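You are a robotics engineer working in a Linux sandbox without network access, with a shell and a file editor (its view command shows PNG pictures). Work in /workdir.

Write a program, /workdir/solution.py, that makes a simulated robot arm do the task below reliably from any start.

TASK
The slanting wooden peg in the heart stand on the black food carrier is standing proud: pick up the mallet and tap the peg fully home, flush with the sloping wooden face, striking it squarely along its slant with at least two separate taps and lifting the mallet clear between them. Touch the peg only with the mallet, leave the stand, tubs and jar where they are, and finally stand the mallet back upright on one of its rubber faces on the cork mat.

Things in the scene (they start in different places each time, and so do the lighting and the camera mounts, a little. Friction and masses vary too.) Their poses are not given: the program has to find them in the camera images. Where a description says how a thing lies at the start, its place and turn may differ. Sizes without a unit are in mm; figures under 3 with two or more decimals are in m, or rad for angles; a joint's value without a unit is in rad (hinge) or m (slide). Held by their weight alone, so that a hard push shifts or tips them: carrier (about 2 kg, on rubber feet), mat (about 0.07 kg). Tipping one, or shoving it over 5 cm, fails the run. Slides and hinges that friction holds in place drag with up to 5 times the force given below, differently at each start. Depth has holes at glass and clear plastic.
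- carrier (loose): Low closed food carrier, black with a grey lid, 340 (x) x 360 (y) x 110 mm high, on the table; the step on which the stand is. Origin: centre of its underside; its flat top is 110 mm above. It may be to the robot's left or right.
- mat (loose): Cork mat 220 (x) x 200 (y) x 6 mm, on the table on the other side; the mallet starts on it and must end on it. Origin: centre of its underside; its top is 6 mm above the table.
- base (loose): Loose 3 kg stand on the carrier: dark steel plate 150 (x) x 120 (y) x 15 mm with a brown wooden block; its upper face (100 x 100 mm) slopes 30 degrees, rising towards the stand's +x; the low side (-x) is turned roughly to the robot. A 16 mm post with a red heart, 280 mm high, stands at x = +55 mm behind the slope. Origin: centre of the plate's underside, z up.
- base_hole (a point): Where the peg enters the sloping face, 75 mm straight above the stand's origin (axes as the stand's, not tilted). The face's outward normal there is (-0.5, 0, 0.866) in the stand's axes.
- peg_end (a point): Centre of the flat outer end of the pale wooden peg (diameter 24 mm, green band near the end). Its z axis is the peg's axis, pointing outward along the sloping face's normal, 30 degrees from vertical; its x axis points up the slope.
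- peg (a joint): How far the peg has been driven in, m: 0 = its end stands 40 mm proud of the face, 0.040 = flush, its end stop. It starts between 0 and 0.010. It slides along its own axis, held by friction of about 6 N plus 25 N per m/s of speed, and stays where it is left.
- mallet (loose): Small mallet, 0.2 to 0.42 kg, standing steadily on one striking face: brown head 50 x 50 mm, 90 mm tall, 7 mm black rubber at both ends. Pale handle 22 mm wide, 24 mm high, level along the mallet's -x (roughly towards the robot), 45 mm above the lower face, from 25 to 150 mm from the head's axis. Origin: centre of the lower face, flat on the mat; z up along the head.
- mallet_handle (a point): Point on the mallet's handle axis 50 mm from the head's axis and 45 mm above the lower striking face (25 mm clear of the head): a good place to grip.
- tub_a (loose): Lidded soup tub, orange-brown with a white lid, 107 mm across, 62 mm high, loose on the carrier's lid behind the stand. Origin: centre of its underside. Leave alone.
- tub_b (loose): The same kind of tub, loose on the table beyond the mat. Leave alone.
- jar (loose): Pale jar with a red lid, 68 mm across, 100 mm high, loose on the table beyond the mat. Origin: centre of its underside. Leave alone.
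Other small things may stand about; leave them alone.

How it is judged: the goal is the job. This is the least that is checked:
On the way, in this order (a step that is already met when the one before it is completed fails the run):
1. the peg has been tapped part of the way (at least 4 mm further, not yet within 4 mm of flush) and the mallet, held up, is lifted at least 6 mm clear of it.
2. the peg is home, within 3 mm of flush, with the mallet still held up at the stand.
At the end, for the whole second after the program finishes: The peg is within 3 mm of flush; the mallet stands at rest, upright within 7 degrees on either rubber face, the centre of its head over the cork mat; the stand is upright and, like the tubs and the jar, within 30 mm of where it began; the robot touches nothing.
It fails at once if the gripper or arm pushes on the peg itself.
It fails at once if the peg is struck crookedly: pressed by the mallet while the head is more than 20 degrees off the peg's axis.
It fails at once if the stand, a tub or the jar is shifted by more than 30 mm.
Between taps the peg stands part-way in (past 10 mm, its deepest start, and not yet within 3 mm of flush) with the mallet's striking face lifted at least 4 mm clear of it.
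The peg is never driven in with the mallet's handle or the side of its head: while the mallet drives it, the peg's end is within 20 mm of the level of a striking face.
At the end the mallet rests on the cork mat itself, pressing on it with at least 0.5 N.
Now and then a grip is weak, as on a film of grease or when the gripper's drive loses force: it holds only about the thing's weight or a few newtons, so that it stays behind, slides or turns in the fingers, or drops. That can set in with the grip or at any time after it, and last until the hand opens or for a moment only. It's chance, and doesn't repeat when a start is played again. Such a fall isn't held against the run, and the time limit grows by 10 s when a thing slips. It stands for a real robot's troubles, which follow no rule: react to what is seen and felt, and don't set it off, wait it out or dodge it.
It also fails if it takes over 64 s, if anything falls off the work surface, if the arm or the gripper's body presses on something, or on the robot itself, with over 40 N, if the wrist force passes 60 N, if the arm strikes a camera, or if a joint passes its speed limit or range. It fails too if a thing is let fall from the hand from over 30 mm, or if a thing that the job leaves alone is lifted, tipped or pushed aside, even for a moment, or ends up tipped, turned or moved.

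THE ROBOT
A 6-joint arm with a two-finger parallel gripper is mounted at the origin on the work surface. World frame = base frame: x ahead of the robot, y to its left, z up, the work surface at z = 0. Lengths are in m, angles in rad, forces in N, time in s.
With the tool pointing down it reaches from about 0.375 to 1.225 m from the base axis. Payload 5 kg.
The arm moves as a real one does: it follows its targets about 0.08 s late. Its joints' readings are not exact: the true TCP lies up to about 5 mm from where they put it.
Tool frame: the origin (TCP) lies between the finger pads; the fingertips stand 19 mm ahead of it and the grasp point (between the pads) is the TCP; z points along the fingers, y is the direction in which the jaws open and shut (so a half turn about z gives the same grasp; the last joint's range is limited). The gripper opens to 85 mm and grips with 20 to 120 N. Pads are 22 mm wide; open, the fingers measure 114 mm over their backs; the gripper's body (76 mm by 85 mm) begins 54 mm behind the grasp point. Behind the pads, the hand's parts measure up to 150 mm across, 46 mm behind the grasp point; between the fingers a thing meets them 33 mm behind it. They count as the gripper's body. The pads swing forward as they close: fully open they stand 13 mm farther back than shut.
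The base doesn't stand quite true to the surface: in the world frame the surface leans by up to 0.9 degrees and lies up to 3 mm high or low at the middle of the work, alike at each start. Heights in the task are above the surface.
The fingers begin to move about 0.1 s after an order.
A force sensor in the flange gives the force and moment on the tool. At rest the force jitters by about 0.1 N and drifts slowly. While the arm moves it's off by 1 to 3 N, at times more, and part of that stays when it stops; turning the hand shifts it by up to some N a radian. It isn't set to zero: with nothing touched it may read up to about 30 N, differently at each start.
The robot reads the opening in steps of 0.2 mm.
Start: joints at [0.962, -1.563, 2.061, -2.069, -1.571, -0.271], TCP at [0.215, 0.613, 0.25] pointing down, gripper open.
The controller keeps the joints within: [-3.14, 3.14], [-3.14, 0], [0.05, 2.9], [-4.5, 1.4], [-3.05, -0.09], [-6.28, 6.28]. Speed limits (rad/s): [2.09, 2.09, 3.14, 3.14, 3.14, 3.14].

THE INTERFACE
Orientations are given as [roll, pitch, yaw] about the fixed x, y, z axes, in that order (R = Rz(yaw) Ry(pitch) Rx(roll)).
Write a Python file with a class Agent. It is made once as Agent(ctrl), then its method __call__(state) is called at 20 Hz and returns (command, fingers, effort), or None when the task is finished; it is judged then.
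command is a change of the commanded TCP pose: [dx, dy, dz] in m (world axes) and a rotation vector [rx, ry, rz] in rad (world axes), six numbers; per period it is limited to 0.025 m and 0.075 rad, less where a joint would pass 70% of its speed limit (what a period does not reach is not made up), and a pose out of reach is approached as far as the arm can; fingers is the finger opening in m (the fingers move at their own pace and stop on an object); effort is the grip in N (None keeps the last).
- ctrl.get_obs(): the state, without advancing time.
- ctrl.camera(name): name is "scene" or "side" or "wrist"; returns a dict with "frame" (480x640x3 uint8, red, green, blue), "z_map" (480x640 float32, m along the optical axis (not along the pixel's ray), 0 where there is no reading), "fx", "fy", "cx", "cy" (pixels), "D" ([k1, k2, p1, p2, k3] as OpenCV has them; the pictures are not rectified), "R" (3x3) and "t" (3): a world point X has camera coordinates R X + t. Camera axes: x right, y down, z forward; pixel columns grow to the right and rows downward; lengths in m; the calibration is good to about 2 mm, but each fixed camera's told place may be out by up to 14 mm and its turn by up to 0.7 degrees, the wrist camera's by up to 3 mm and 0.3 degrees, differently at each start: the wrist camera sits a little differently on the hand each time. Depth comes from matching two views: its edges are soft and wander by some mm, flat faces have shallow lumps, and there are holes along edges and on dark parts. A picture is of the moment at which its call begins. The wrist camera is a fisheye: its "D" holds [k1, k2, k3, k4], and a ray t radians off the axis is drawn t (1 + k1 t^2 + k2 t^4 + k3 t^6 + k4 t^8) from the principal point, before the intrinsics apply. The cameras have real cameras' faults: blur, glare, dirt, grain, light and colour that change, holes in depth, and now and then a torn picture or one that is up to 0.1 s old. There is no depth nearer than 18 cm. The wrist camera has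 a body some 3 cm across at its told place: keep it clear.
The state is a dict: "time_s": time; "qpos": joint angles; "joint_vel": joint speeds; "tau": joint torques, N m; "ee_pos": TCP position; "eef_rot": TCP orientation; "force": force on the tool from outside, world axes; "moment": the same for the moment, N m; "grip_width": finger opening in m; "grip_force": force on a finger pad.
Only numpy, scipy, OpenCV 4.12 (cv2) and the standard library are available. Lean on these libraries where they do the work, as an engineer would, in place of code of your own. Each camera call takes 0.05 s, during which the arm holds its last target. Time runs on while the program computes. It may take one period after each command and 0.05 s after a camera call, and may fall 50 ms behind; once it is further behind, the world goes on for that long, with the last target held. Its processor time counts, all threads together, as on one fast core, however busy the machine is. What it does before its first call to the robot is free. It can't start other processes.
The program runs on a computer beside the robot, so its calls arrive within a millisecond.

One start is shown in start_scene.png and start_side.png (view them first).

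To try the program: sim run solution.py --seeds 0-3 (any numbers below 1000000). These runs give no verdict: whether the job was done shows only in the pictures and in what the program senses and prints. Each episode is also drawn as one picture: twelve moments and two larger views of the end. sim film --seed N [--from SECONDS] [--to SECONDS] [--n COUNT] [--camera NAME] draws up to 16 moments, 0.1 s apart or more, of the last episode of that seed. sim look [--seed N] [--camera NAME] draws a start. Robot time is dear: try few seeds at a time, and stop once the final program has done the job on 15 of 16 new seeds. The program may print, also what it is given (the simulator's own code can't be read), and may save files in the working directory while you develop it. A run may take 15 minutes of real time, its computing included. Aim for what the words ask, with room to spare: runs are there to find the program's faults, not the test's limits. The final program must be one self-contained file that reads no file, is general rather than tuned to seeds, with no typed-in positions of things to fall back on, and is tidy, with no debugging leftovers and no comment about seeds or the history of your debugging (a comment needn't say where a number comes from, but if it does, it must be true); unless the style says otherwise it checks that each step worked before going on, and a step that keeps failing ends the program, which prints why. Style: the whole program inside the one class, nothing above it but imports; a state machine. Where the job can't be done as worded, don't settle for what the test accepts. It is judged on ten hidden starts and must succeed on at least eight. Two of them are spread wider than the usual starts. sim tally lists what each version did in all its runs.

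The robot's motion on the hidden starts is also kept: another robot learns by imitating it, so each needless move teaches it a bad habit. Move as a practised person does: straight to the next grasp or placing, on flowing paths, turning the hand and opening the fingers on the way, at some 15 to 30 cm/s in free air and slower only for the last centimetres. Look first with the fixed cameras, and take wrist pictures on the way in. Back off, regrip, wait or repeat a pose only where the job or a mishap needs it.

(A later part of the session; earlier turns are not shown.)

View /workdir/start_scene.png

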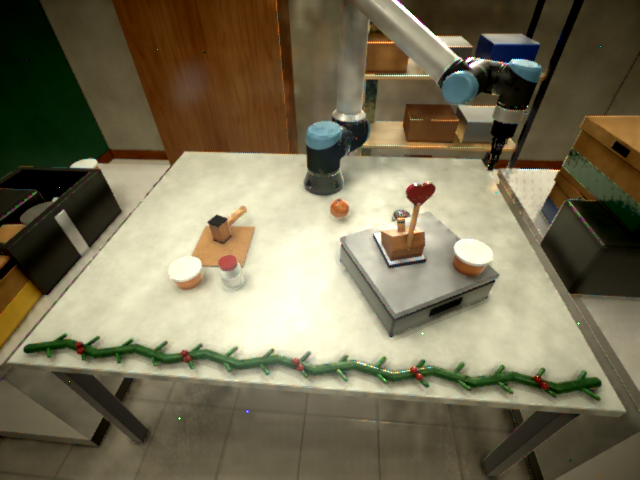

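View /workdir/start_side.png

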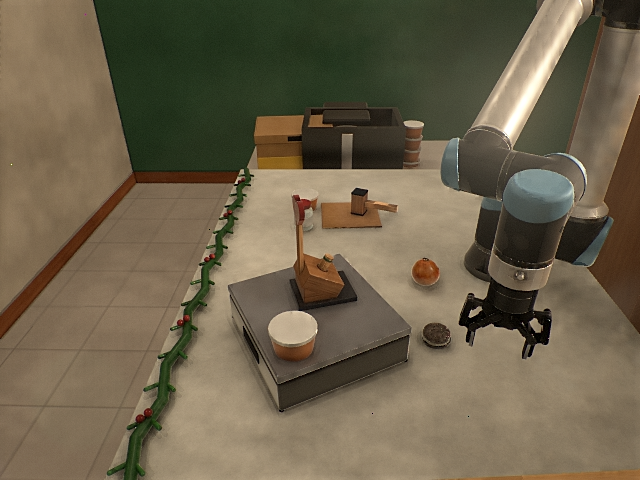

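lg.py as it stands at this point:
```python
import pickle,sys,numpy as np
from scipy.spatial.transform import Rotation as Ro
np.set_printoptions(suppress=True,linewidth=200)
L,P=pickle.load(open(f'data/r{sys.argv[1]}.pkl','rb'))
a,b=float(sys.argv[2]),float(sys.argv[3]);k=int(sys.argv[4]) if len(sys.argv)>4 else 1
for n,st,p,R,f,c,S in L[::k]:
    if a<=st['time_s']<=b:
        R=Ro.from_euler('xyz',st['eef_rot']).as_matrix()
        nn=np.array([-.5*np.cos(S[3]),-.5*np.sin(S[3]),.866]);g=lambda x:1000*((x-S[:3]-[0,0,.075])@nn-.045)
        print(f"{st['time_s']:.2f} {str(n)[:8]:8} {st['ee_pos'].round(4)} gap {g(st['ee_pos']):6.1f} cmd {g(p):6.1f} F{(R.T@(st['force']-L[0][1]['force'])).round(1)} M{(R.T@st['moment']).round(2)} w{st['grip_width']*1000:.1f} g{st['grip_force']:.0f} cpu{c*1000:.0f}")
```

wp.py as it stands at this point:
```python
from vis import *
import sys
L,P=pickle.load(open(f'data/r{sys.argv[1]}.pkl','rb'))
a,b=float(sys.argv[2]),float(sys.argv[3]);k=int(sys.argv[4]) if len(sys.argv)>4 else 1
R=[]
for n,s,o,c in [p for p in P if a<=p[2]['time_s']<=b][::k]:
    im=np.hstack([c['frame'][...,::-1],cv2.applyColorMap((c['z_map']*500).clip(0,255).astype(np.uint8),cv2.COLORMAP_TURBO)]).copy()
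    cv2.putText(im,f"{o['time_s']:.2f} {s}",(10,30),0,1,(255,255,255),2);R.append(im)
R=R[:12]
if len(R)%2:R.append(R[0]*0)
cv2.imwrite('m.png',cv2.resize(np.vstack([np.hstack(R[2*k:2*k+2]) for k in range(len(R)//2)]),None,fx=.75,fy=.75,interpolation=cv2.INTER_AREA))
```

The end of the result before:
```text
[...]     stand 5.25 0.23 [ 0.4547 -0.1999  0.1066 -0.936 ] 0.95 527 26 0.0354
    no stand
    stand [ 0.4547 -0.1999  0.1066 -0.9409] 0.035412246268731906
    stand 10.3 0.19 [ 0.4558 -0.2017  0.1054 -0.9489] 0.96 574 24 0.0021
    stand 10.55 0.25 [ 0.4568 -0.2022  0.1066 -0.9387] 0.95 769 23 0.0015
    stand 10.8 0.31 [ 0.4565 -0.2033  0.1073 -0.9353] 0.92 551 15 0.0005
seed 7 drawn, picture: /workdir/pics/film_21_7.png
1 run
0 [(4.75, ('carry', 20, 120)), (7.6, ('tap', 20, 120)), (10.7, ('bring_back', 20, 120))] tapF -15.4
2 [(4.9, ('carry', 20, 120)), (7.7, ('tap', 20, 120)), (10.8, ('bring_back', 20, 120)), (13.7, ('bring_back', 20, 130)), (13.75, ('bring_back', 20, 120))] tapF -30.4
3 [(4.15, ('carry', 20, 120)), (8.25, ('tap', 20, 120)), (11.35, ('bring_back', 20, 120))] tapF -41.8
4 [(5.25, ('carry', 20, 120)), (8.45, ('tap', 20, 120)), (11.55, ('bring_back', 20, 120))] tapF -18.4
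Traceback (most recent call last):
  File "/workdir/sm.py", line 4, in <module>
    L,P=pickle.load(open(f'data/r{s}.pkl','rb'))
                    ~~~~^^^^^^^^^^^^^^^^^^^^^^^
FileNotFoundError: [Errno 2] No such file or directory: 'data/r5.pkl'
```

```bash
cd /workdir; python3 lg.py 3 8.5 11.2;  python3 lg.py 3 14.7 15.8; python3 lg.py 2 13.3 14.2; python3 wp.py 3 7.5 12; sim film --seed 5 --from 3 --to 6 --n 16 --camera side
```

View /workdir/m.png

View /workdir/pics/film_19_5.png

```text
8.50 tap      [ 0.4325 -0.2835  0.239 ] gap   43.3 cmd   37.6 F[-1.1  1.7  0.8] M[-0.05 -1.43  0.02] w20.4 g117 cpu0
8.55 tap      [ 0.4345 -0.2824  0.235 ] gap   38.7 cmd   32.7 F[-1.1  1.9  1.9] M[-0.05 -1.43  0.02] w20.4 g117 cpu0
8.60 tap      [ 0.4367 -0.2812  0.2307] gap   33.7 cmd   28.5 F[-0.9  0.6 -1.4] M[ 0.05 -1.47  0.02] w20.4 g117 cpu0
8.65 tap      [ 0.4389 -0.2804  0.2267] gap   29.1 cmd   25.1 F[  0.9  -1.8 -12.2] M[ 0.8  -0.41 -0.09] w20.4 g118 cpu0
8.70 tap      [ 0.441  -0.2795  0.2231] gap   24.9 cmd   23.0 F[ -1.1  -2.7 -11.6] M[ 1.18 -0.76 -0.14] w20.4 g118 cpu0
8.75 tap      [ 0.4426 -0.2786  0.2199] gap   21.2 cmd   22.3 F[ -1.3  -2.3 -10.4] M[ 0.96 -0.73 -0.12] w20.4 g118 cpu0
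8.80 tap      [ 0.4437 -0.2779  0.2177] gap   18.6 cmd   22.3 F[ -1.   -1.7 -10.1] M[ 0.78 -0.68 -0.09] w20.4 g118 cpu0
8.85 tap      [ 0.4443 -0.2776  0.2166] gap   17.3 cmd   22.3 F[-0.8 -1.3 -9.8] M[ 0.76 -0.65 -0.09] w20.4 g118 cpu0
8.90 tap      [ 0.4445 -0.2775  0.2162] gap   16.9 cmd   23.4 F[-0.8 -1.6 -9.6] M[ 0.9  -0.67 -0.1 ] w20.4 g118 cpu0
8.95 tap      [ 0.4444 -0.2776  0.2162] gap   16.9 cmd   26.5 F[ 0.4 -1.1 -7.3] M[ 0.73 -0.41 -0.09] w20.4 g118 cpu0
9.00 tap      [ 0.444  -0.2776  0.2168] gap   17.6 cmd   30.9 F[-0.9  2.4  2.8] M[-0.12 -1.37  0.03] w20.4 g116 cpu0
9.05 tap      [ 0.4428 -0.2778  0.2184] gap   19.6 cmd   35.8 F[-1.3  0.6  4.1] M[-0.02 -1.47  0.02] w20.4 g116 cpu0
9.10 tap      [ 0.4411 -0.2786  0.2215] gap   23.2 cmd   40.2 F[-0.6  1.5  3.6] M[-0.04 -1.44  0.02] w20.4 g116 cpu0
9.15 tap      [ 0.4391 -0.2797  0.2254] gap   27.7 cmd   43.2 F[-0.8  2.1  2.4] M[-0.05 -1.43  0.02] w20.4 g116 cpu0
9.20 tap      [ 0.4372 -0.2808  0.2294] gap   32.3 cmd   44.3 F[-1.2  1.5  1.2] M[-0.06 -1.42  0.03] w20.4 g116 cpu0
9.25 tap      [ 0.4357 -0.2817  0.2325] gap   35.8 cmd   43.6 F[-1.4  1.2  0.2] M[-0.06 -1.41  0.02] w20.4 g116 cpu7
9.35 tap      [ 0.4347 -0.2824  0.2348] gap   38.4 cmd   41.7 F[-1.7  1.2  1.3] M[-0.06 -1.43  0.02] w20.4 g116 cpu0
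9.40 tap      [ 0.4349 -0.2822  0.2344] gap   37.9 cmd   38.6 F[-1.7  1.3  0.9] M[-0.04 -1.44  0.02] w20.4 g116 cpu0
9.45 tap      [ 0.4355 -0.2819  0.233 ] gap   36.4 cmd   34.6 F[-1.9  1.6  0.3] M[-0.06 -1.44  0.02] w20.4 g116 cpu1
9.50 tap      [ 0.4367 -0.2813  0.2308] gap   33.8 cmd   30.1 F[-0.9  2.6  0.1] M[-0.05 -1.42  0.03] w20.4 g116 cpu0
9.55 tap      [ 0.4383 -0.2805  0.2277] gap   30.2 cmd   25.4 F[-1.4  2.   0.3] M[-0.04 -1.43  0.01] w20.4 g116 cpu0
9.60 tap      [ 0.4402 -0.2795  0.224 ] gap   26.0 cmd   20.8 F[-1.4  1.6  0.7] M[-0.05 -1.42  0.02] w20.4 g116 cpu0
9.65 tap      [ 0.4422 -0.2784  0.2199] gap   21.3 cmd   16.9 F[-1.9  1.5  1.4] M[-0.05 -1.43  0.02] w20.4 g116 cpu0
9.70 tap      [ 0.4441 -0.2773  0.216 ] gap   16.7 cmd   13.8 F[ -9.4  -0.1 -10.5] M[ 0.36 -2.97  0.01] w20.4 g118 cpu1
9.75 tap      [ 0.4461 -0.2766  0.2127] gap   12.9 cmd   11.8 F[  0.5  -1.4 -11.6] M[ 0.88 -0.53 -0.1 ] w20.4 g118 cpu0
9.80 tap      [ 0.4477 -0.2759  0.21  ] gap    9.7 cmd   11.2 F[ -1.4  -2.8 -11.2] M[ 1.11 -0.82 -0.13] w20.4 g118 cpu0
9.85 tap      [ 0.4487 -0.2753  0.2079] gap    7.3 cmd   11.2 F[ -1.   -1.2 -10.2] M[ 0.89 -0.77 -0.1 ] w20.4 g118 cpu0
9.90 tap      [ 0.4492 -0.275   0.2069] gap    6.1 cmd   11.2 F[ -0.8  -1.4 -10.1] M[ 0.86 -0.74 -0.1 ] w20.4 g118 cpu0
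9.95 tap      [ 0.4494 -0.2749  0.2065] gap    5.7 cmd   12.2 F[ -1.   -1.8 -10.1] M[ 1.   -0.77 -0.12] w20.4 g118 cpu0
10.00 tap      [ 0.4494 -0.275   0.2065] gap    5.7 cmd   15.3 F[-0.1 -1.3 -7.1] M[ 0.8  -0.49 -0.1 ] w20.4 g118 cpu0
10.05 tap      [ 0.449  -0.275   0.2071] gap    6.4 cmd   19.7 F[-1.2  1.4  3. ] M[-0.12 -1.38  0.02] w20.4 g116 cpu0
10.10 tap      [ 0.4478 -0.2753  0.2087] gap    8.4 cmd   24.6 F[-1.3  1.   3.7] M[-0.02 -1.46  0.01] w20.4 g116 cpu0
10.15 tap      [ 0.4461 -0.276   0.2118] gap   12.0 cmd   29.0 F[-1.8  1.2  3. ] M[-0.05 -1.45  0.02] w20.4 g116 cpu0
10.20 tap      [ 0.4441 -0.2771  0.2158] gap   16.6 cmd   32.1 F[-1.5  1.1  1.6] M[-0.05 -1.43  0.02] w20.4 g116 cpu0
10.25 tap      [ 0.4422 -0.2782  0.2197] gap   21.1 cmd   33.2 F[-1.5  2.3  1.4] M[-0.06 -1.42  0.02] w20.4 g116 cpu0
10.30 tap      [ 0.4407 -0.2792  0.2229] gap   24.7 cmd   32.5 F[-1.7  2.  -0.1] M[-0.06 -1.41  0.02] w20.4 g116 cpu7
10.40 tap      [ 0.4397 -0.2798  0.2251] gap   27.2 cmd   30.4 F[-1.8  1.4  1.6] M[-0.05 -1.43  0.02] w20.4 g116 cpu0
10.45 tap      [ 0.4399 -0.2796  0.2247] gap   26.8 cmd   27.3 F[-2.2  1.3  1.1] M[-0.04 -1.43  0.02] w20.4 g116 cpu0
10.50 tap      [ 0.4405 -0.2793  0.2233] gap   25.2 cmd   23.2 F[-2.   1.1 -0. ] M[-0.05 -1.43  0.02] w20.4 g116 cpu0
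10.55 tap      [ 0.4417 -0.2787  0.221 ] gap   22.5 cmd   18.5 F[-1.3  1.   0.6] M[-0.05 -1.42  0.02] w20.4 g116 cpu0
10.60 tap      [ 0.4434 -0.2779  0.2178] gap   18.8 cmd   13.6 F[-1.7  1.8  1.1] M[-0.05 -1.43  0.01] w20.4 g116 cpu0
10.65 tap      [ 0.4453 -0.2768  0.214 ] gap   14.4 cmd    9.0 F[-3.1  1.   2. ] M[-0.05 -1.44  0.02] w20.4 g116 cpu0
10.70 tap      [ 0.4474 -0.2757  0.2098] gap    9.7 cmd    4.9 F[-1.4  1.7  2.2] M[-0.04 -1.43  0.02] w20.4 g116 cpu0
10.75 tap      [ 0.4494 -0.2746  0.2057] gap    5.0 cmd    1.7 F[ -7.1  -1.5 -10.7] M[ 0.67 -2.41 -0.05] w20.4 g118 cpu0
10.80 tap      [ 0.4514 -0.2739  0.2024] gap    1.1 cmd   -0.3 F[ -0.7  -2.3 -11.7] M[ 0.93 -0.54 -0.11] w20.4 g118 cpu0
10.85 tap      [ 0.453  -0.2734  0.1997] gap   -2.2 cmd   -1.0 F[  5.1  -4.6 -29.7] M[2.03 1.7  0.04] w20.4 g121 cpu0
10.90 tap      [ 0.4546 -0.2734  0.1985] gap   -3.9 cmd   -1.0 F[  5.7  -2.  -31.1] M[1.37 1.96 0.13] w20.4 g121 cpu0
10.95 tap      [ 0.4554 -0.2735  0.198 ] gap   -4.7 cmd   -1.0 F[  9.2  -4.6 -38.5] M[2.11 3.05 0.09] w20.4 g123 cpu1
11.00 tap      [ 0.4558 -0.2735  0.198 ] gap   -4.8 cmd    0.1 F[  9.1  -5.4 -39. ] M[2.47 3.   0.07] w20.4 g123 cpu1
11.05 tap      [ 0.4557 -0.2736  0.1981] gap   -4.7 cmd    3.1 F[ 10.7  -4.  -33.7] M[1.95 3.39 0.1 ] w20.4 g122 cpu0
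11.10 tap      [ 0.4553 -0.2736  0.1986] gap   -4.1 cmd    7.6 F[  6.5   3.9 -14. ] M[-0.51  1.39  0.16] w20.4 g119 cpu0
11.15 tap      [ 0.4536 -0.2733  0.1993] gap   -2.8 cmd   12.4 F[-2.1  1.2  4.2] M[ 0.06 -1.55  0.01] w20.4 g117 cpu0
11.20 tap      [ 0.4515 -0.2735  0.2016] gap    0.2 cmd   16.9 F[-1.   0.3  3.3] M[ 0.01 -1.47  0.02] w20.4 g117 cpu1
14.70 bring_ba [0.5605 0.3355 0.1614] gap -222.6 cmd -245.6 F[0.4 2.9 3.2] M[ 0.   -0.05 -0.  ] w20.4 g118 cpu1
14.75 bring_ba [0.5604 0.3355 0.1494] gap -233.0 cmd -254.7 F[-0.1  0.9  3. ] M[-0.02 -0.05 -0.  ] w20.4 g118 cpu1
14.80 bring_ba [0.5604 0.3355 0.138 ] gap -242.9 cmd -263.2 F[1.8 3.5 3.4] M[-0.02 -0.05 -0.  ] w20.4 g118 cpu1
14.85 bring_ba [0.5604 0.3355 0.1272] gap -252.2 cmd -271.2 F[1.1 4.9 2.6] M[-0.02 -0.05 -0.01] w20.4 g118 cpu1
14.90 bring_ba [0.5604 0.3355 0.1171] gap -260.9 cmd -278.6 F[1.  3.8 3.7] M[-0.02 -0.06  0.01] w20.4 g118 cpu1
14.95 bring_ba [0.5604 0.3355 0.1077] gap -269.1 cmd -285.4 F[0.8 2.4 3.5] M[-0.02 -0.06 -0.  ] w20.4 g118 cpu1
15.00 bring_ba [0.5604 0.3355 0.0989] gap -276.7 cmd -291.7 F[1.1 2.6 4.1] M[-0.03 -0.05 -0.  ] w20.4 g118 cpu1
15.05 bring_ba [0.5603 0.3355 0.0907] gap -283.7 cmd -297.4 F[1.  4.3 3.7] M[-0.02 -0.05 -0.  ] w20.4 g118 cpu1
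15.10 bring_ba [0.5604 0.3355 0.0833] gap -290.2 cmd -302.5 F[1.5 2.5 1.8] M[-0.   -0.03 -0.  ] w20.4 g118 cpu1
15.15 bring_ba [0.5604 0.3355 0.0764] gap -296.1 cmd -307.0 F[1.5 1.7 2. ] M[-0.02 -0.05 -0.01] w20.4 g118 cpu1
15.20 bring_ba [0.5603 0.3355 0.0703] gap -301.4 cmd -310.9 F[1.2 2.6 2.8] M[-0.02 -0.05  0.  ] w20.4 g118 cpu0
15.25 bring_ba [0.5603 0.3355 0.0648] gap -306.2 cmd -314.2 F[0.6 3.2 3.7] M[-0.01 -0.05  0.  ] w20.4 g118 cpu1
15.30 bring_ba [0.5603 0.3355 0.0601] gap -310.3 cmd -316.9 F[1.6 3.6 3.6] M[-0.01 -0.05 -0.  ] w20.4 g118 cpu1
15.35 bring_ba [0.5603 0.3355 0.056 ] gap -313.8 cmd -318.9 F[1.2 2.1 4. ] M[-0.02 -0.05 -0.  ] w20.4 g118 cpu1
15.40 bring_ba [0.5603 0.3355 0.0526] gap -316.7 cmd -319.9 F[1.2 1.8 4.2] M[-0.02 -0.04 -0.01] w20.4 g118 cpu1
15.45 bring_ba [0.5603 0.3354 0.05  ] gap -319.0 cmd -319.9 F[0.9 3.  3.5] M[-0.02 -0.05 -0.  ] w20.4 g118 cpu0
15.50 bring_ba [0.5603 0.3354 0.0484] gap -320.4 cmd -319.9 F[1.7 2.2 3.8] M[-0.02 -0.05  0.  ] w20.4 g118 cpu1
15.55 bring_ba [0.5602 0.3354 0.0478] gap -320.8 cmd -319.9 F[1.4 2.6 3.2] M[-0.09 -0.1   0.01] w20.4 g118 cpu0
15.60 bring_ba [0.5603 0.3355 0.0478] gap -320.9 cmd -319.9 F[1.1 2.6 2.8] M[-0.1  -0.09  0.01] w20.4 g118 cpu0
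15.65 bring_ba [0.5604 0.3355 0.0479] gap -320.9 cmd -319.9 F[1.6 2.3 2.9] M[-0.01 -0.04 -0.  ] w20.4 g118 cpu0
15.70 bring_ba [0.5604 0.3355 0.0479] gap -320.9 cmd -319.9 F[1.6 2.4 3. ] M[-0.01 -0.05 -0.01] w20.4 g118 cpu0
15.75 bring_ba [0.5605 0.3355 0.048 ] gap -320.8 cmd -319.9 F[1.6 2.5 0.1] M[-0.    0.07 -0.  ] w26.4 g0 cpu0
15.80 bring_ba [0.5606 0.3355 0.0481] gap -320.8 cmd -319.9 F[1.6 2.5 0.1] M[-0.01  0.07 -0.  ] w33.7 g0 cpu0
13.30 bring_ba [ 0.6181 -0.1334  0.0777] gap -115.3 cmd -127.7 F[-2.7 -0.2  2.5] M[ 0.19 -0.07  0.04] w20.2 g118 cpu1
13.35 bring_ba [ 0.6181 -0.1334  0.0713] gap -120.9 cmd -131.9 F[-1.9  0.9  4.3] M[ 0.2  -0.08  0.03] w20.2 g118 cpu1
13.40 bring_ba [ 0.6181 -0.1334  0.0655] gap -125.9 cmd -135.4 F[-1.8  1.4  3.1] M[ 0.19 -0.07  0.03] w20.2 g118 cpu0
13.45 bring_ba [ 0.618  -0.1334  0.0604] gap -130.3 cmd -138.4 F[-2.8  1.2  2.8] M[ 0.19 -0.08  0.03] w20.2 g118 cpu1
13.50 bring_ba [ 0.6181 -0.1334  0.0561] gap -134.1 cmd -140.7 F[-1.8  1.3  2.9] M[ 0.19 -0.07  0.04] w20.2 g118 cpu1
13.55 bring_ba [ 0.618  -0.1334  0.0523] gap -137.3 cmd -142.3 F[-7.9  0.  -8.5] M[ 0.41 -0.79  0.01] w20.2 g119 cpu1
13.60 bring_ba [ 0.6186 -0.1338  0.0501] gap -139.5 cmd -142.5 F[-17.4  -1.6 -38. ] M[ 1.37 -1.87 -0.13] w20.4 g124 cpu1
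13.65 bring_ba [ 0.6192 -0.134   0.0486] gap -141.0 cmd -142.5 F[-14.3   0.5 -27.8] M[ 0.62 -1.86  0.01] w20.4 g123 cpu0
13.70 bring_ba [ 0.6194 -0.1342  0.0482] gap -141.5 cmd -142.5 F[-18.4  -4.4 -47.2] M[ 2.15 -2.94 -0.04] w20.4 g125 cpu0
13.75 bring_ba [ 0.6197 -0.1342  0.0482] gap -141.6 cmd -142.5 F[-16.9  -4.  -42.5] M[ 1.93 -2.6  -0.02] w20.4 g125 cpu0
13.80 bring_ba [ 0.6197 -0.1342  0.0483] gap -141.5 cmd -142.5 F[-16.3  -3.5 -40.5] M[ 1.81 -2.43 -0.01] w20.4 g125 cpu0
13.85 bring_ba [ 0.6197 -0.1342  0.0483] gap -141.5 cmd -142.5 F[-15.7  -3.1 -39.4] M[ 1.72 -2.28 -0.  ] w20.4 g124 cpu0
13.90 bring_ba [ 0.6197 -0.1342  0.0483] gap -141.5 cmd -142.5 F[-15.2  -3.2 -38.8] M[ 1.7  -2.21  0.  ] w20.4 g124 cpu0
13.95 bring_ba [ 0.6192 -0.1339  0.0476] gap -141.9 cmd -142.5 F[-2.3  0.7  0.2] M[0.23 0.   0.03] w26.3 g0 cpu0
14.00 bring_ba [ 0.6186 -0.1336  0.0469] gap -142.3 cmd -142.5 F[-2.5  1.3  0.3] M[0.21 0.   0.03] w33.7 g0 cpu0
14.05 bring_ba [ 0.6184 -0.1336  0.0466] gap -142.4 cmd -142.5 F[-2.   1.  -0.1] M[0.21 0.02 0.03] w41.1 g0 cpu0
14.10 bring_ba [ 0.6184 -0.1335  0.0465] gap -142.5 cmd -142.5 F[-1.9  1.2 -0.1] M[0.2  0.03 0.03] w48.5 g0 cpu0
14.15 bring_ba [ 0.6184 -0.1335  0.0465] gap -142.5 cmd -142.5 F[-2.1  1.   0.1] M[0.21 0.03 0.03] w55.9 g0 cpu0
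14.20 bring_ba [ 0.6183 -0.1335  0.0465] gap -142.5 cmd -141.0 F[-2.1  1.2  0.1] M[0.2  0.05 0.04] w59.8 g0 cpu1
picture: /workdir/pics/part_0_5.png
```

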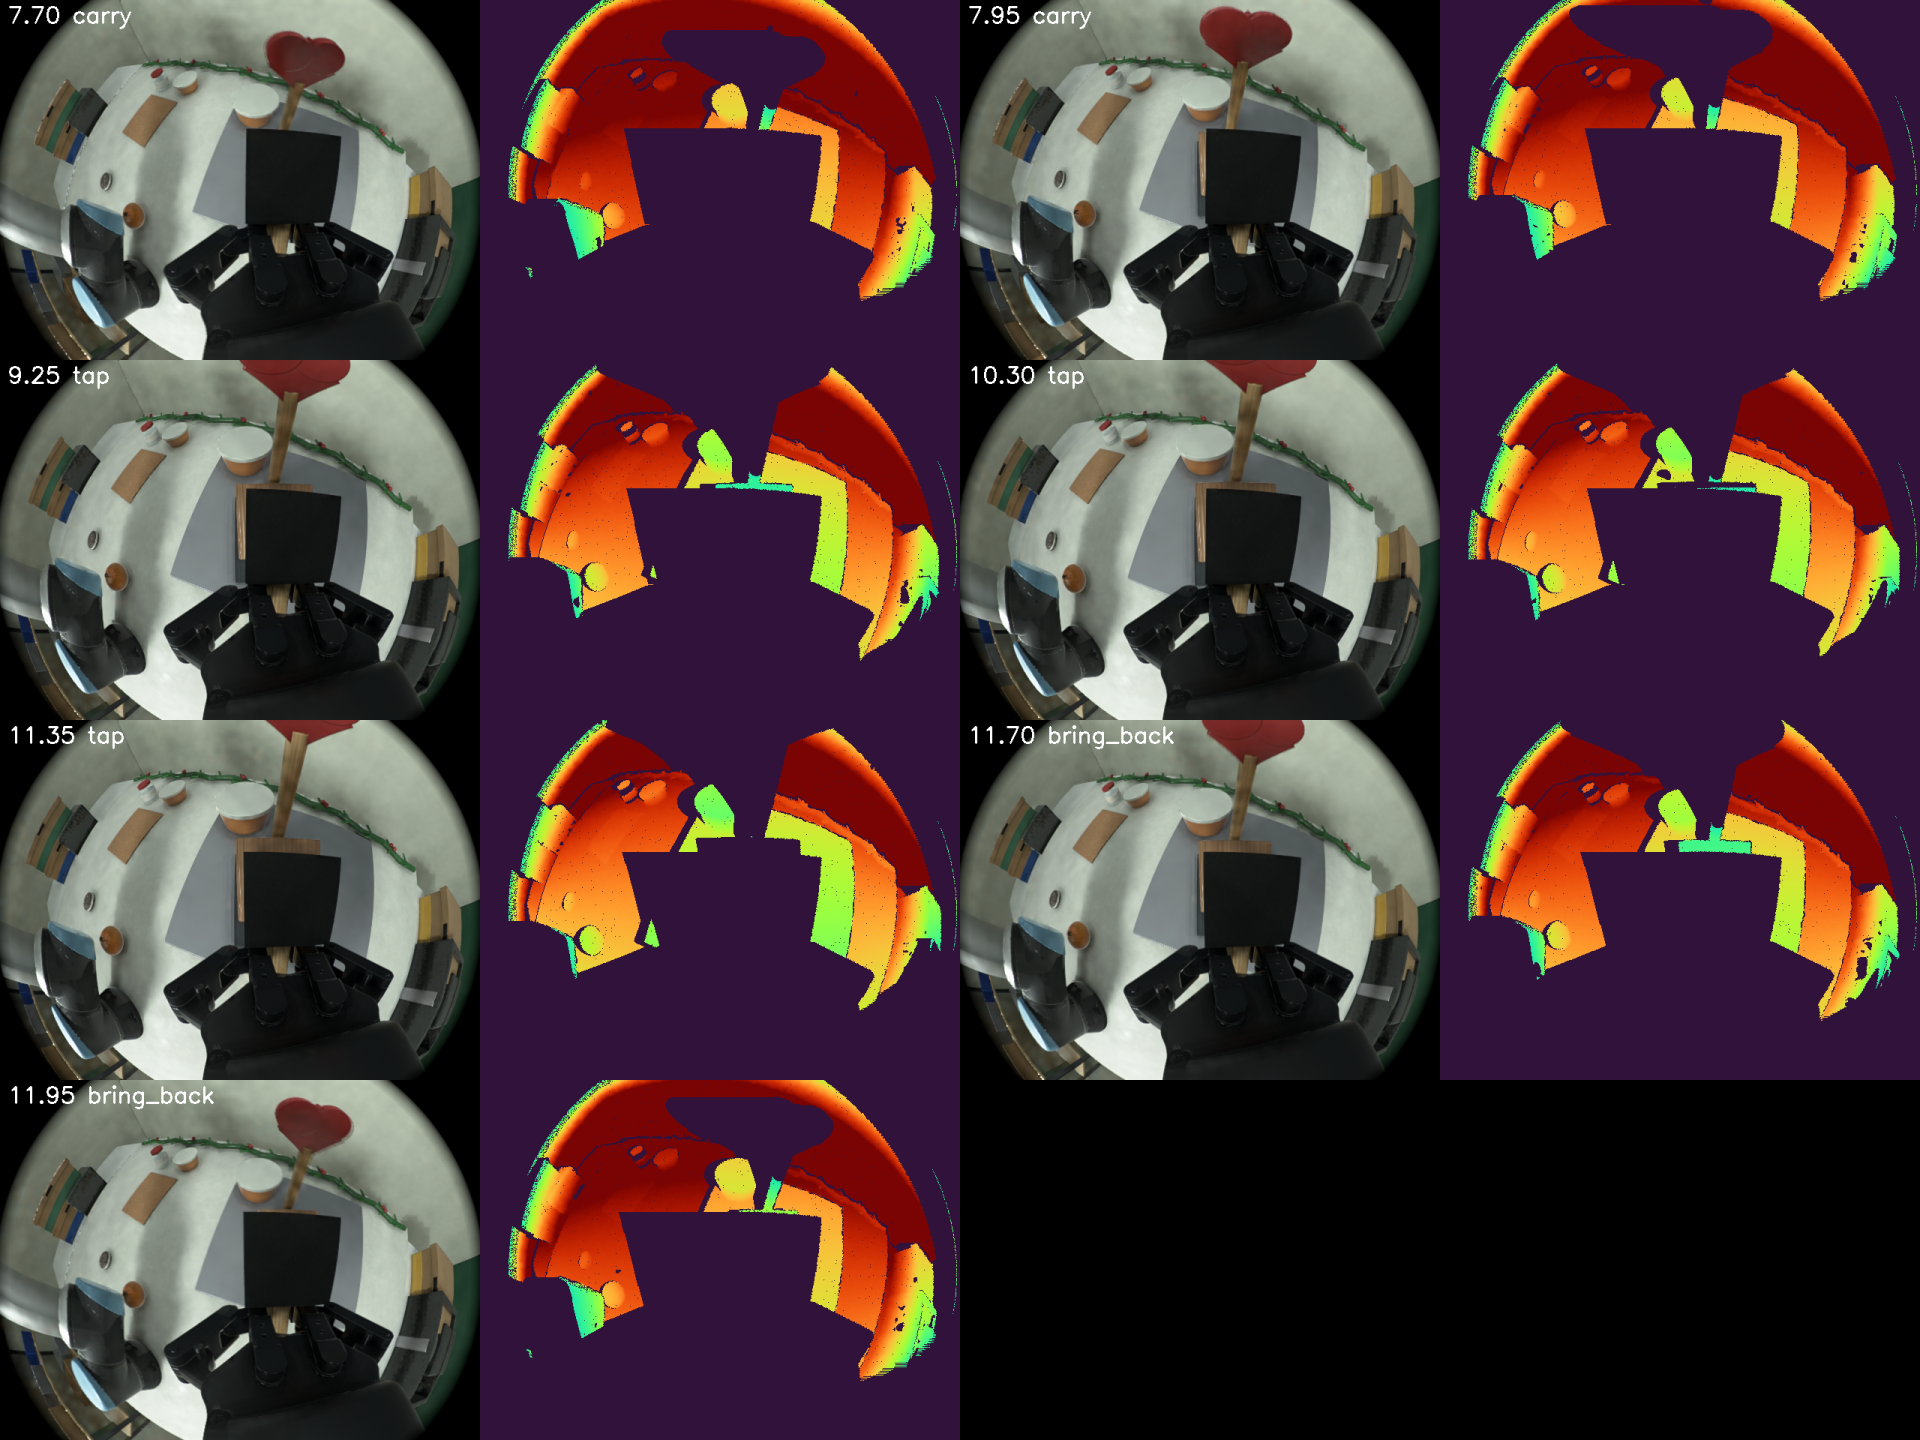

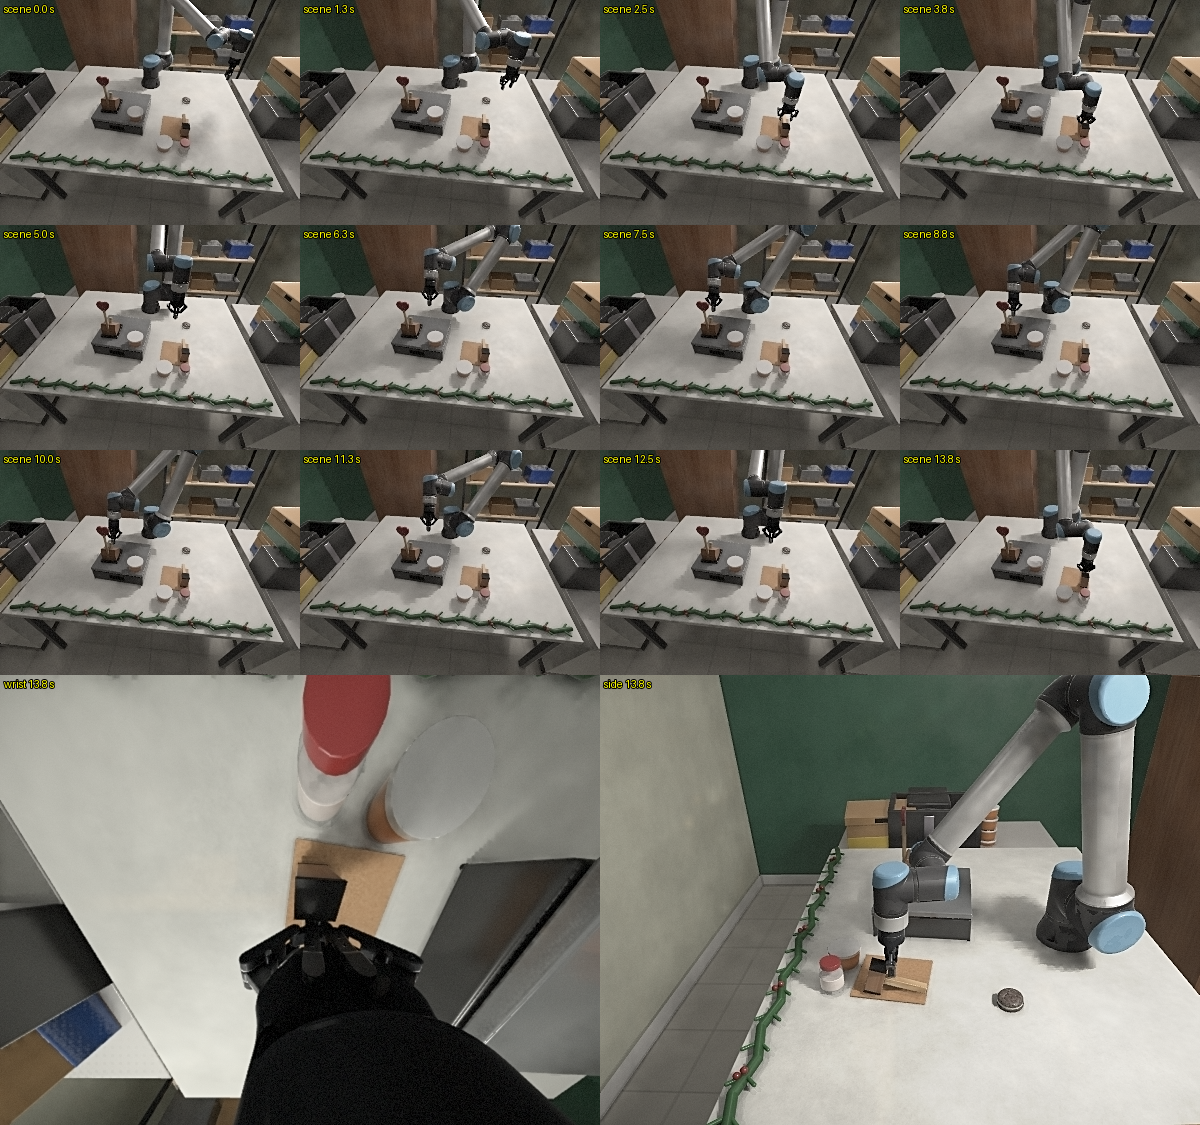

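View /workdir/pics/part_0_5.png

```bash
cd /workdir; python3 lg.py 2 8 10.8; python3 lg.py 0 9.9 10.5; python3 lg.py 6 10.3 11.2
```

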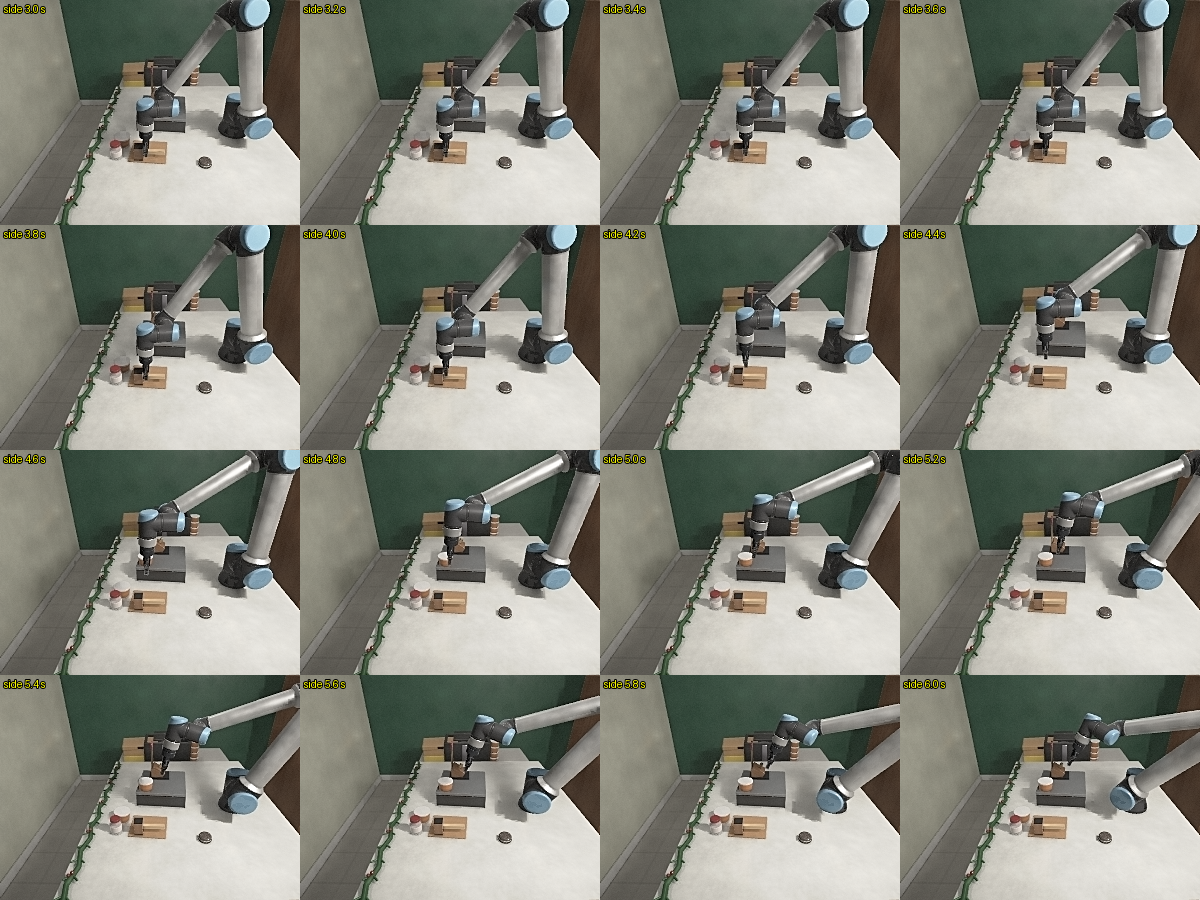

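```text
8.00 tap      [0.5071 0.1589 0.2375] gap   45.9 cmd   35.5 F[-3.   0.9 -0.1] M[ 0.15 -1.38  0.12] w20.5 g116 cpu0
8.05 tap      [0.5093 0.1593 0.2337] gap   41.5 cmd   31.7 F[-3.   0.4  0.5] M[ 0.15 -1.38  0.11] w20.5 g116 cpu0
8.10 tap      [0.5113 0.1598 0.2299] gap   37.2 cmd   28.8 F[ -7.1   1.  -10.7] M[ 0.27 -2.5   0.1 ] w20.5 g117 cpu0
8.15 tap      [0.5132 0.1602 0.2265] gap   33.3 cmd   26.9 F[-7.7  1.1 -9.6] M[ 0.39 -2.35  0.09] w20.5 g117 cpu0
8.20 tap      [0.5148 0.1606 0.2236] gap   30.0 cmd   26.3 F[-7.3  0.5 -8.7] M[ 0.42 -2.22  0.09] w20.5 g117 cpu0
8.25 tap      [0.5159 0.1608 0.2217] gap   27.7 cmd   26.3 F[-7.  -0.2 -7.8] M[ 0.44 -2.09  0.08] w20.5 g117 cpu0
8.30 tap      [0.5164 0.1609 0.2206] gap   26.5 cmd   26.3 F[-6.8 -0.2 -7.7] M[ 0.44 -2.04  0.09] w20.5 g117 cpu0
8.35 tap      [0.5166 0.161  0.2204] gap   26.2 cmd   27.4 F[-6.9  0.1 -7.8] M[ 0.4  -2.12  0.09] w20.5 g117 cpu0
8.40 tap      [0.5166 0.161  0.2204] gap   26.2 cmd   30.4 F[-4.9  0.2 -3.5] M[ 0.37 -1.6   0.09] w20.5 g117 cpu0
8.45 tap      [0.5162 0.1608 0.221 ] gap   27.0 cmd   34.8 F[-3.2  1.7  2.9] M[ 0.14 -1.4   0.12] w20.5 g116 cpu0
8.50 tap      [0.515  0.1606 0.2229] gap   29.2 cmd   39.7 F[-3.5  1.9  2.8] M[ 0.15 -1.4   0.12] w20.5 g116 cpu0
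8.55 tap      [0.5132 0.1602 0.2261] gap   32.9 cmd   44.1 F[-3.   0.7  2.9] M[ 0.16 -1.39  0.12] w20.5 g116 cpu0
8.60 tap      [0.511  0.1597 0.23  ] gap   37.5 cmd   47.2 F[-3.3  1.2  2.6] M[ 0.16 -1.37  0.12] w20.5 g116 cpu0
8.65 tap      [0.5089 0.1593 0.234 ] gap   42.0 cmd   48.3 F[-3.2  1.4  0.7] M[ 0.17 -1.36  0.11] w20.5 g116 cpu0
8.70 tap      [0.5073 0.1589 0.2372] gap   45.5 cmd   47.6 F[-3.2  1.1  0.4] M[ 0.17 -1.36  0.12] w20.5 g116 cpu9
8.80 tap      [0.5061 0.1587 0.2394] gap   48.1 cmd   45.5 F[-3.5  1.1  0.8] M[ 0.17 -1.37  0.12] w20.5 g116 cpu0
8.85 tap      [0.5063 0.1587 0.239 ] gap   47.6 cmd   42.2 F[-3.6  1.   0.4] M[ 0.17 -1.38  0.12] w20.5 g116 cpu0
8.90 tap      [0.5071 0.1589 0.2376] gap   46.0 cmd   38.0 F[-3.1  0.7  0.3] M[ 0.16 -1.37  0.12] w20.5 g116 cpu0
8.95 tap      [0.5085 0.1592 0.2353] gap   43.3 cmd   33.2 F[-4.2  0.8  0.4] M[ 0.16 -1.37  0.12] w20.5 g116 cpu0
9.00 tap      [0.5103 0.1596 0.232 ] gap   39.5 cmd   28.2 F[-4.3  0.6 -0.4] M[ 0.15 -1.37  0.12] w20.5 g116 cpu0
9.05 tap      [0.5125 0.16   0.228 ] gap   35.0 cmd   23.4 F[-3.5  1.5  0.2] M[ 0.15 -1.37  0.12] w20.5 g116 cpu0
9.10 tap      [0.5149 0.1605 0.2238] gap   30.1 cmd   19.2 F[-3.8  1.3  0.7] M[ 0.15 -1.39  0.12] w20.5 g116 cpu0
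9.15 tap      [0.5172 0.1611 0.2195] gap   25.2 cmd   15.9 F[-9.3  2.2 -8.6] M[ 0.28 -2.75  0.1 ] w20.5 g117 cpu1
9.20 tap      [0.5193 0.1615 0.2158] gap   20.9 cmd   13.8 F[-7.8  0.  -7.7] M[ 0.4  -2.31  0.08] w20.5 g117 cpu0
9.25 tap      [0.521  0.1619 0.2126] gap   17.3 cmd   13.1 F[-7.1 -0.3 -8. ] M[ 0.43 -2.17  0.08] w20.5 g117 cpu0
9.30 tap      [0.5222 0.1622 0.2104] gap   14.8 cmd   13.1 F[-6.5  0.4 -7.5] M[ 0.46 -2.03  0.08] w20.5 g117 cpu0
9.35 tap      [0.5228 0.1623 0.2093] gap   13.4 cmd   13.1 F[-6.  -0.1 -7.5] M[ 0.45 -1.98  0.08] w20.5 g117 cpu1
9.40 tap      [0.523  0.1624 0.209 ] gap   13.1 cmd   14.2 F[-6.6 -0.  -7.9] M[ 0.41 -2.04  0.09] w20.5 g117 cpu0
9.45 tap      [0.523  0.1624 0.209 ] gap   13.1 cmd   17.3 F[-4.8  0.1 -3.6] M[ 0.38 -1.54  0.09] w20.5 g117 cpu0
9.50 tap      [0.5226 0.1622 0.2096] gap   13.9 cmd   21.7 F[-3.8  1.4  2.6] M[ 0.14 -1.39  0.12] w20.5 g116 cpu1
9.55 tap      [0.5214 0.162  0.2115] gap   16.1 cmd   26.6 F[-3.4  1.1  3.1] M[ 0.14 -1.39  0.12] w20.5 g116 cpu0
9.60 tap      [0.5196 0.1616 0.2147] gap   19.8 cmd   31.0 F[-3.6  2.2  2.6] M[ 0.15 -1.38  0.12] w20.5 g116 cpu0
9.65 tap      [0.5174 0.1611 0.2187] gap   24.4 cmd   34.0 F[-2.5  2.2  1.3] M[ 0.15 -1.37  0.11] w20.5 g116 cpu0
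9.70 tap      [0.5153 0.1607 0.2226] gap   28.9 cmd   35.1 F[-2.6  2.   0.7] M[ 0.17 -1.36  0.12] w20.5 g116 cpu0
9.75 tap      [0.5137 0.1603 0.2258] gap   32.4 cmd   34.4 F[-3.1  1.4  0.4] M[ 0.19 -1.34  0.12] w20.4 g117 cpu8
9.85 tap      [0.5125 0.1601 0.228 ] gap   35.0 cmd   32.3 F[-3.5  0.8  0.6] M[ 0.17 -1.37  0.12] w20.2 g117 cpu0
9.90 tap      [0.5128 0.1602 0.2276] gap   34.5 cmd   28.9 F[-3.7  0.9  0.5] M[ 0.18 -1.38  0.12] w20.2 g117 cpu0
9.95 tap      [0.5136 0.1603 0.2262] gap   32.9 cmd   24.6 F[-3.8  1.2  0.3] M[ 0.16 -1.37  0.12] w20.2 g117 cpu0
10.00 tap      [0.515  0.1606 0.2238] gap   30.0 cmd   19.6 F[-3.5  0.6 -0.9] M[ 0.16 -1.37  0.12] w20.2 g117 cpu0
10.05 tap      [0.5169 0.161  0.2204] gap   26.1 cmd   14.5 F[-2.8  0.8 -0.5] M[ 0.16 -1.38  0.13] w20.2 g117 cpu0
10.10 tap      [0.5191 0.1615 0.2163] gap   21.5 cmd    9.6 F[-3.3  1.6  1.3] M[ 0.16 -1.38  0.12] w20.2 g117 cpu0
10.15 tap      [0.5215 0.162  0.212 ] gap   16.5 cmd    5.2 F[-8.4  0.6 -9.9] M[ 0.27 -2.22  0.1 ] w20.2 g119 cpu0
10.20 tap      [0.5239 0.1625 0.2077] gap   11.6 cmd    1.9 F[ -8.7   1.2 -10.4] M[ 0.34 -2.23  0.09] w20.2 g119 cpu0
10.25 tap      [0.5261 0.163  0.2038] gap    7.0 cmd   -0.3 F[-18.8   3.5 -25. ] M[ 0.11 -4.49  0.08] w20.4 g122 cpu0
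10.30 tap      [0.5284 0.1634 0.2014] gap    3.8 cmd   -1.0 F[ -1.6   0.2 -29.2] M[0.74 1.29 0.11] w20.4 g122 cpu0
10.35 tap      [0.5303 0.1637 0.1999] gap    1.6 cmd   -1.0 F[ -4.7   1.  -18.3] M[ 0.32 -0.27  0.11] w20.4 g121 cpu0
10.40 tap      [0.5308 0.1638 0.1987] gap    0.2 cmd   -1.0 F[ -3.2   0.2 -28.6] M[0.51 0.9  0.12] w20.4 g122 cpu0
10.45 tap      [0.5313 0.1639 0.1987] gap   -0.0 cmd    0.1 F[ -2.6   0.2 -28.6] M[0.57 0.9  0.12] w20.4 g122 cpu0
10.50 tap      [0.5313 0.1639 0.1988] gap    0.1 cmd    3.1 F[ -0.7   0.  -24.9] M[0.58 1.37 0.13] w20.4 g122 cpu0
10.55 tap      [0.531  0.1638 0.1996] gap    0.9 cmd    7.6 F[ 5.6  0.1 -9.7] M[0.47 2.19 0.1 ] w20.4 g120 cpu0
10.60 tap      [0.5294 0.1635 0.2008] gap    2.8 cmd   12.4 F[-2.9  1.   2.1] M[ 0.13 -1.27  0.13] w20.2 g118 cpu0
10.65 tap      [0.5268 0.1631 0.2029] gap    5.9 cmd   16.9 F[-3.6  0.7  3.5] M[ 0.17 -1.49  0.12] w20.2 g118 cpu1
10.70 tap      [0.5244 0.1626 0.2066] gap   10.3 cmd   19.9 F[-2.6 -0.5  2. ] M[ 0.16 -1.39  0.12] w20.2 g118 cpu0
10.75 tap      [0.5222 0.1622 0.2104] gap   14.8 cmd   21.0 F[-3.   0.5  1.2] M[ 0.17 -1.36  0.11] w20.2 g118 cpu0
10.80 bring_ba [0.5206 0.1618 0.2136] gap   18.3 cmd   26.1 F[-3.5  1.1 -0.5] M[ 0.17 -1.36  0.12] w20.2 g118 cpu9
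9.90 tap      [0.4082 0.1941 0.2258] gap   28.4 cmd   18.6 F[ 2.1  4.8 -0.6] M[-0.12 -1.5   0.04] w20.4 g117 cpu0
9.95 tap      [0.4098 0.1949 0.2226] gap   24.7 cmd   13.7 F[ 2.3  5.  -0.3] M[-0.13 -1.5   0.04] w20.4 g117 cpu0
10.00 tap      [0.4117 0.196  0.2188] gap   20.2 cmd    9.0 F[2.6 4.6 0.5] M[-0.12 -1.53  0.03] w20.4 g117 cpu0
10.05 tap      [0.4138 0.1971 0.2146] gap   15.5 cmd    4.9 F[2.7 4.4 0.7] M[-0.1  -1.52  0.03] w20.4 g117 cpu0
10.10 tap      [0.4158 0.1982 0.2105] gap   10.7 cmd    1.7 F[ -3.9   5.3 -12.8] M[ 0.15 -3.    0.  ] w20.4 g119 cpu0
10.15 tap      [0.4179 0.1992 0.2071] gap    6.7 cmd   -0.3 F[  1.8   3.2 -11.9] M[ 0.35 -1.32 -0.02] w20.4 g119 cpu0
10.20 tap      [0.4195 0.2    0.2042] gap    3.2 cmd   -1.0 F[  0.7   3.3 -11.9] M[ 0.4  -1.5  -0.02] w20.4 g119 cpu0
10.25 tap      [0.4206 0.2006 0.2021] gap    0.8 cmd   -1.0 F[  1.    3.5 -11.9] M[ 0.33 -1.3  -0.02] w20.4 g119 cpu0
10.30 tap      [0.4211 0.2009 0.201 ] gap   -0.5 cmd   -1.0 F[  1.9   4.7 -11.4] M[ 0.29 -1.26 -0.01] w20.4 g119 cpu0
10.35 tap      [0.4213 0.201  0.2006] gap   -0.9 cmd    0.1 F[  1.4   4.6 -11.3] M[ 0.28 -1.36 -0.  ] w20.4 g119 cpu0
10.40 tap      [0.4213 0.201  0.2007] gap   -0.9 cmd    3.1 F[ 4.   4.5 -6.6] M[ 0.19 -0.76  0.  ] w20.4 g119 cpu0
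10.45 tap      [0.4208 0.2008 0.2012] gap   -0.1 cmd    7.6 F[2.4 5.2 2. ] M[-0.13 -1.54  0.04] w20.4 g117 cpu0
10.50 tap      [0.4195 0.2002 0.2028] gap    2.0 cmd   12.4 F[2.9 5.8 1.2] M[-0.12 -1.56  0.04] w20.4 g117 cpu0
10.30 tap      [0.5295 0.3161 0.227 ] gap   31.2 cmd   33.2 F[4.4 5.9 1.9] M[-0.03 -1.64  0.05] w20.2 g117 cpu7
10.40 tap      [0.5284 0.3165 0.2293] gap   33.8 cmd   31.2 F[4.  5.8 1.9] M[-0.05 -1.65  0.05] w20.2 g117 cpu0
10.45 tap      [0.5286 0.3164 0.2289] gap   33.3 cmd   27.9 F[3.9 5.4 2. ] M[-0.05 -1.67  0.05] w20.2 g117 cpu0
10.50 tap      [0.5293 0.3162 0.2275] gap   31.7 cmd   23.7 F[4.  4.9 1.4] M[-0.05 -1.67  0.05] w20.2 g117 cpu0
10.55 tap      [0.5306 0.3157 0.2251] gap   28.9 cmd   19.0 F[4.3 4.8 2.1] M[-0.04 -1.67  0.05] w20.2 g117 cpu0
10.60 tap      [0.5324 0.3151 0.2218] gap   25.1 cmd   14.0 F[4.4 6.1 2. ] M[-0.06 -1.66  0.05] w20.2 g117 cpu0
10.65 tap      [0.5345 0.3144 0.2179] gap   20.6 cmd    9.2 F[4.5 6.9 2.2] M[-0.06 -1.68  0.04] w20.2 g117 cpu0
10.70 tap      [0.5367 0.3136 0.2137] gap   15.8 cmd    5.0 F[5.2 6.6 3.6] M[-0.08 -1.69  0.05] w20.2 g117 cpu0
10.75 tap      [0.539  0.3128 0.2095] gap   11.0 cmd    1.8 F[ -0.8   7.8 -10. ] M[-0.46 -2.43  0.12] w20.2 g119 cpu0
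10.80 tap      [0.5412 0.3122 0.2061] gap    6.9 cmd   -0.3 F[ 2.8  7.5 -9.5] M[-0.56 -1.44  0.11] w20.2 g119 cpu0
10.85 tap      [0.543  0.3116 0.2031] gap    3.4 cmd   -1.0 F[ 3.4  7.3 -9.7] M[-0.55 -1.56  0.11] w20.2 g119 cpu0
10.90 tap      [0.5441 0.3112 0.201 ] gap    0.9 cmd   -1.0 F[ 3.9  7.2 -9.5] M[-0.42 -1.41  0.08] w20.2 g119 cpu0
10.95 tap      [0.5447 0.311  0.1999] gap   -0.4 cmd   -1.0 F[ 3.2  7.  -9. ] M[-0.41 -1.37  0.09] w20.2 g119 cpu0
11.00 tap      [0.545  0.3109 0.1995] gap   -0.8 cmd    0.1 F[ 3.3  7.1 -9.2] M[-0.51 -1.46  0.11] w20.2 g119 cpu0
11.05 tap      [0.5449 0.311  0.1996] gap   -0.8 cmd    3.1 F[ 4.6  6.7 -5.6] M[-0.37 -1.05  0.08] w20.2 g119 cpu0
11.10 tap      [0.5445 0.3111 0.2001] gap   -0.1 cmd    7.6 F[3.9 5.7 3.9] M[-0.05 -1.67  0.05] w20.2 g117 cpu0
11.15 tap      [0.5431 0.3113 0.2016] gap    2.0 cmd   12.4 F[4.8 5.  4.6] M[-0.06 -1.7   0.05] w20.2 g117 cpu0
11.20 tap      [0.5413 0.3119 0.2047] gap    5.6 cmd   16.9 F[5.2 5.5 4.4] M[-0.05 -1.67  0.04] w20.2 g117 cpu0
```

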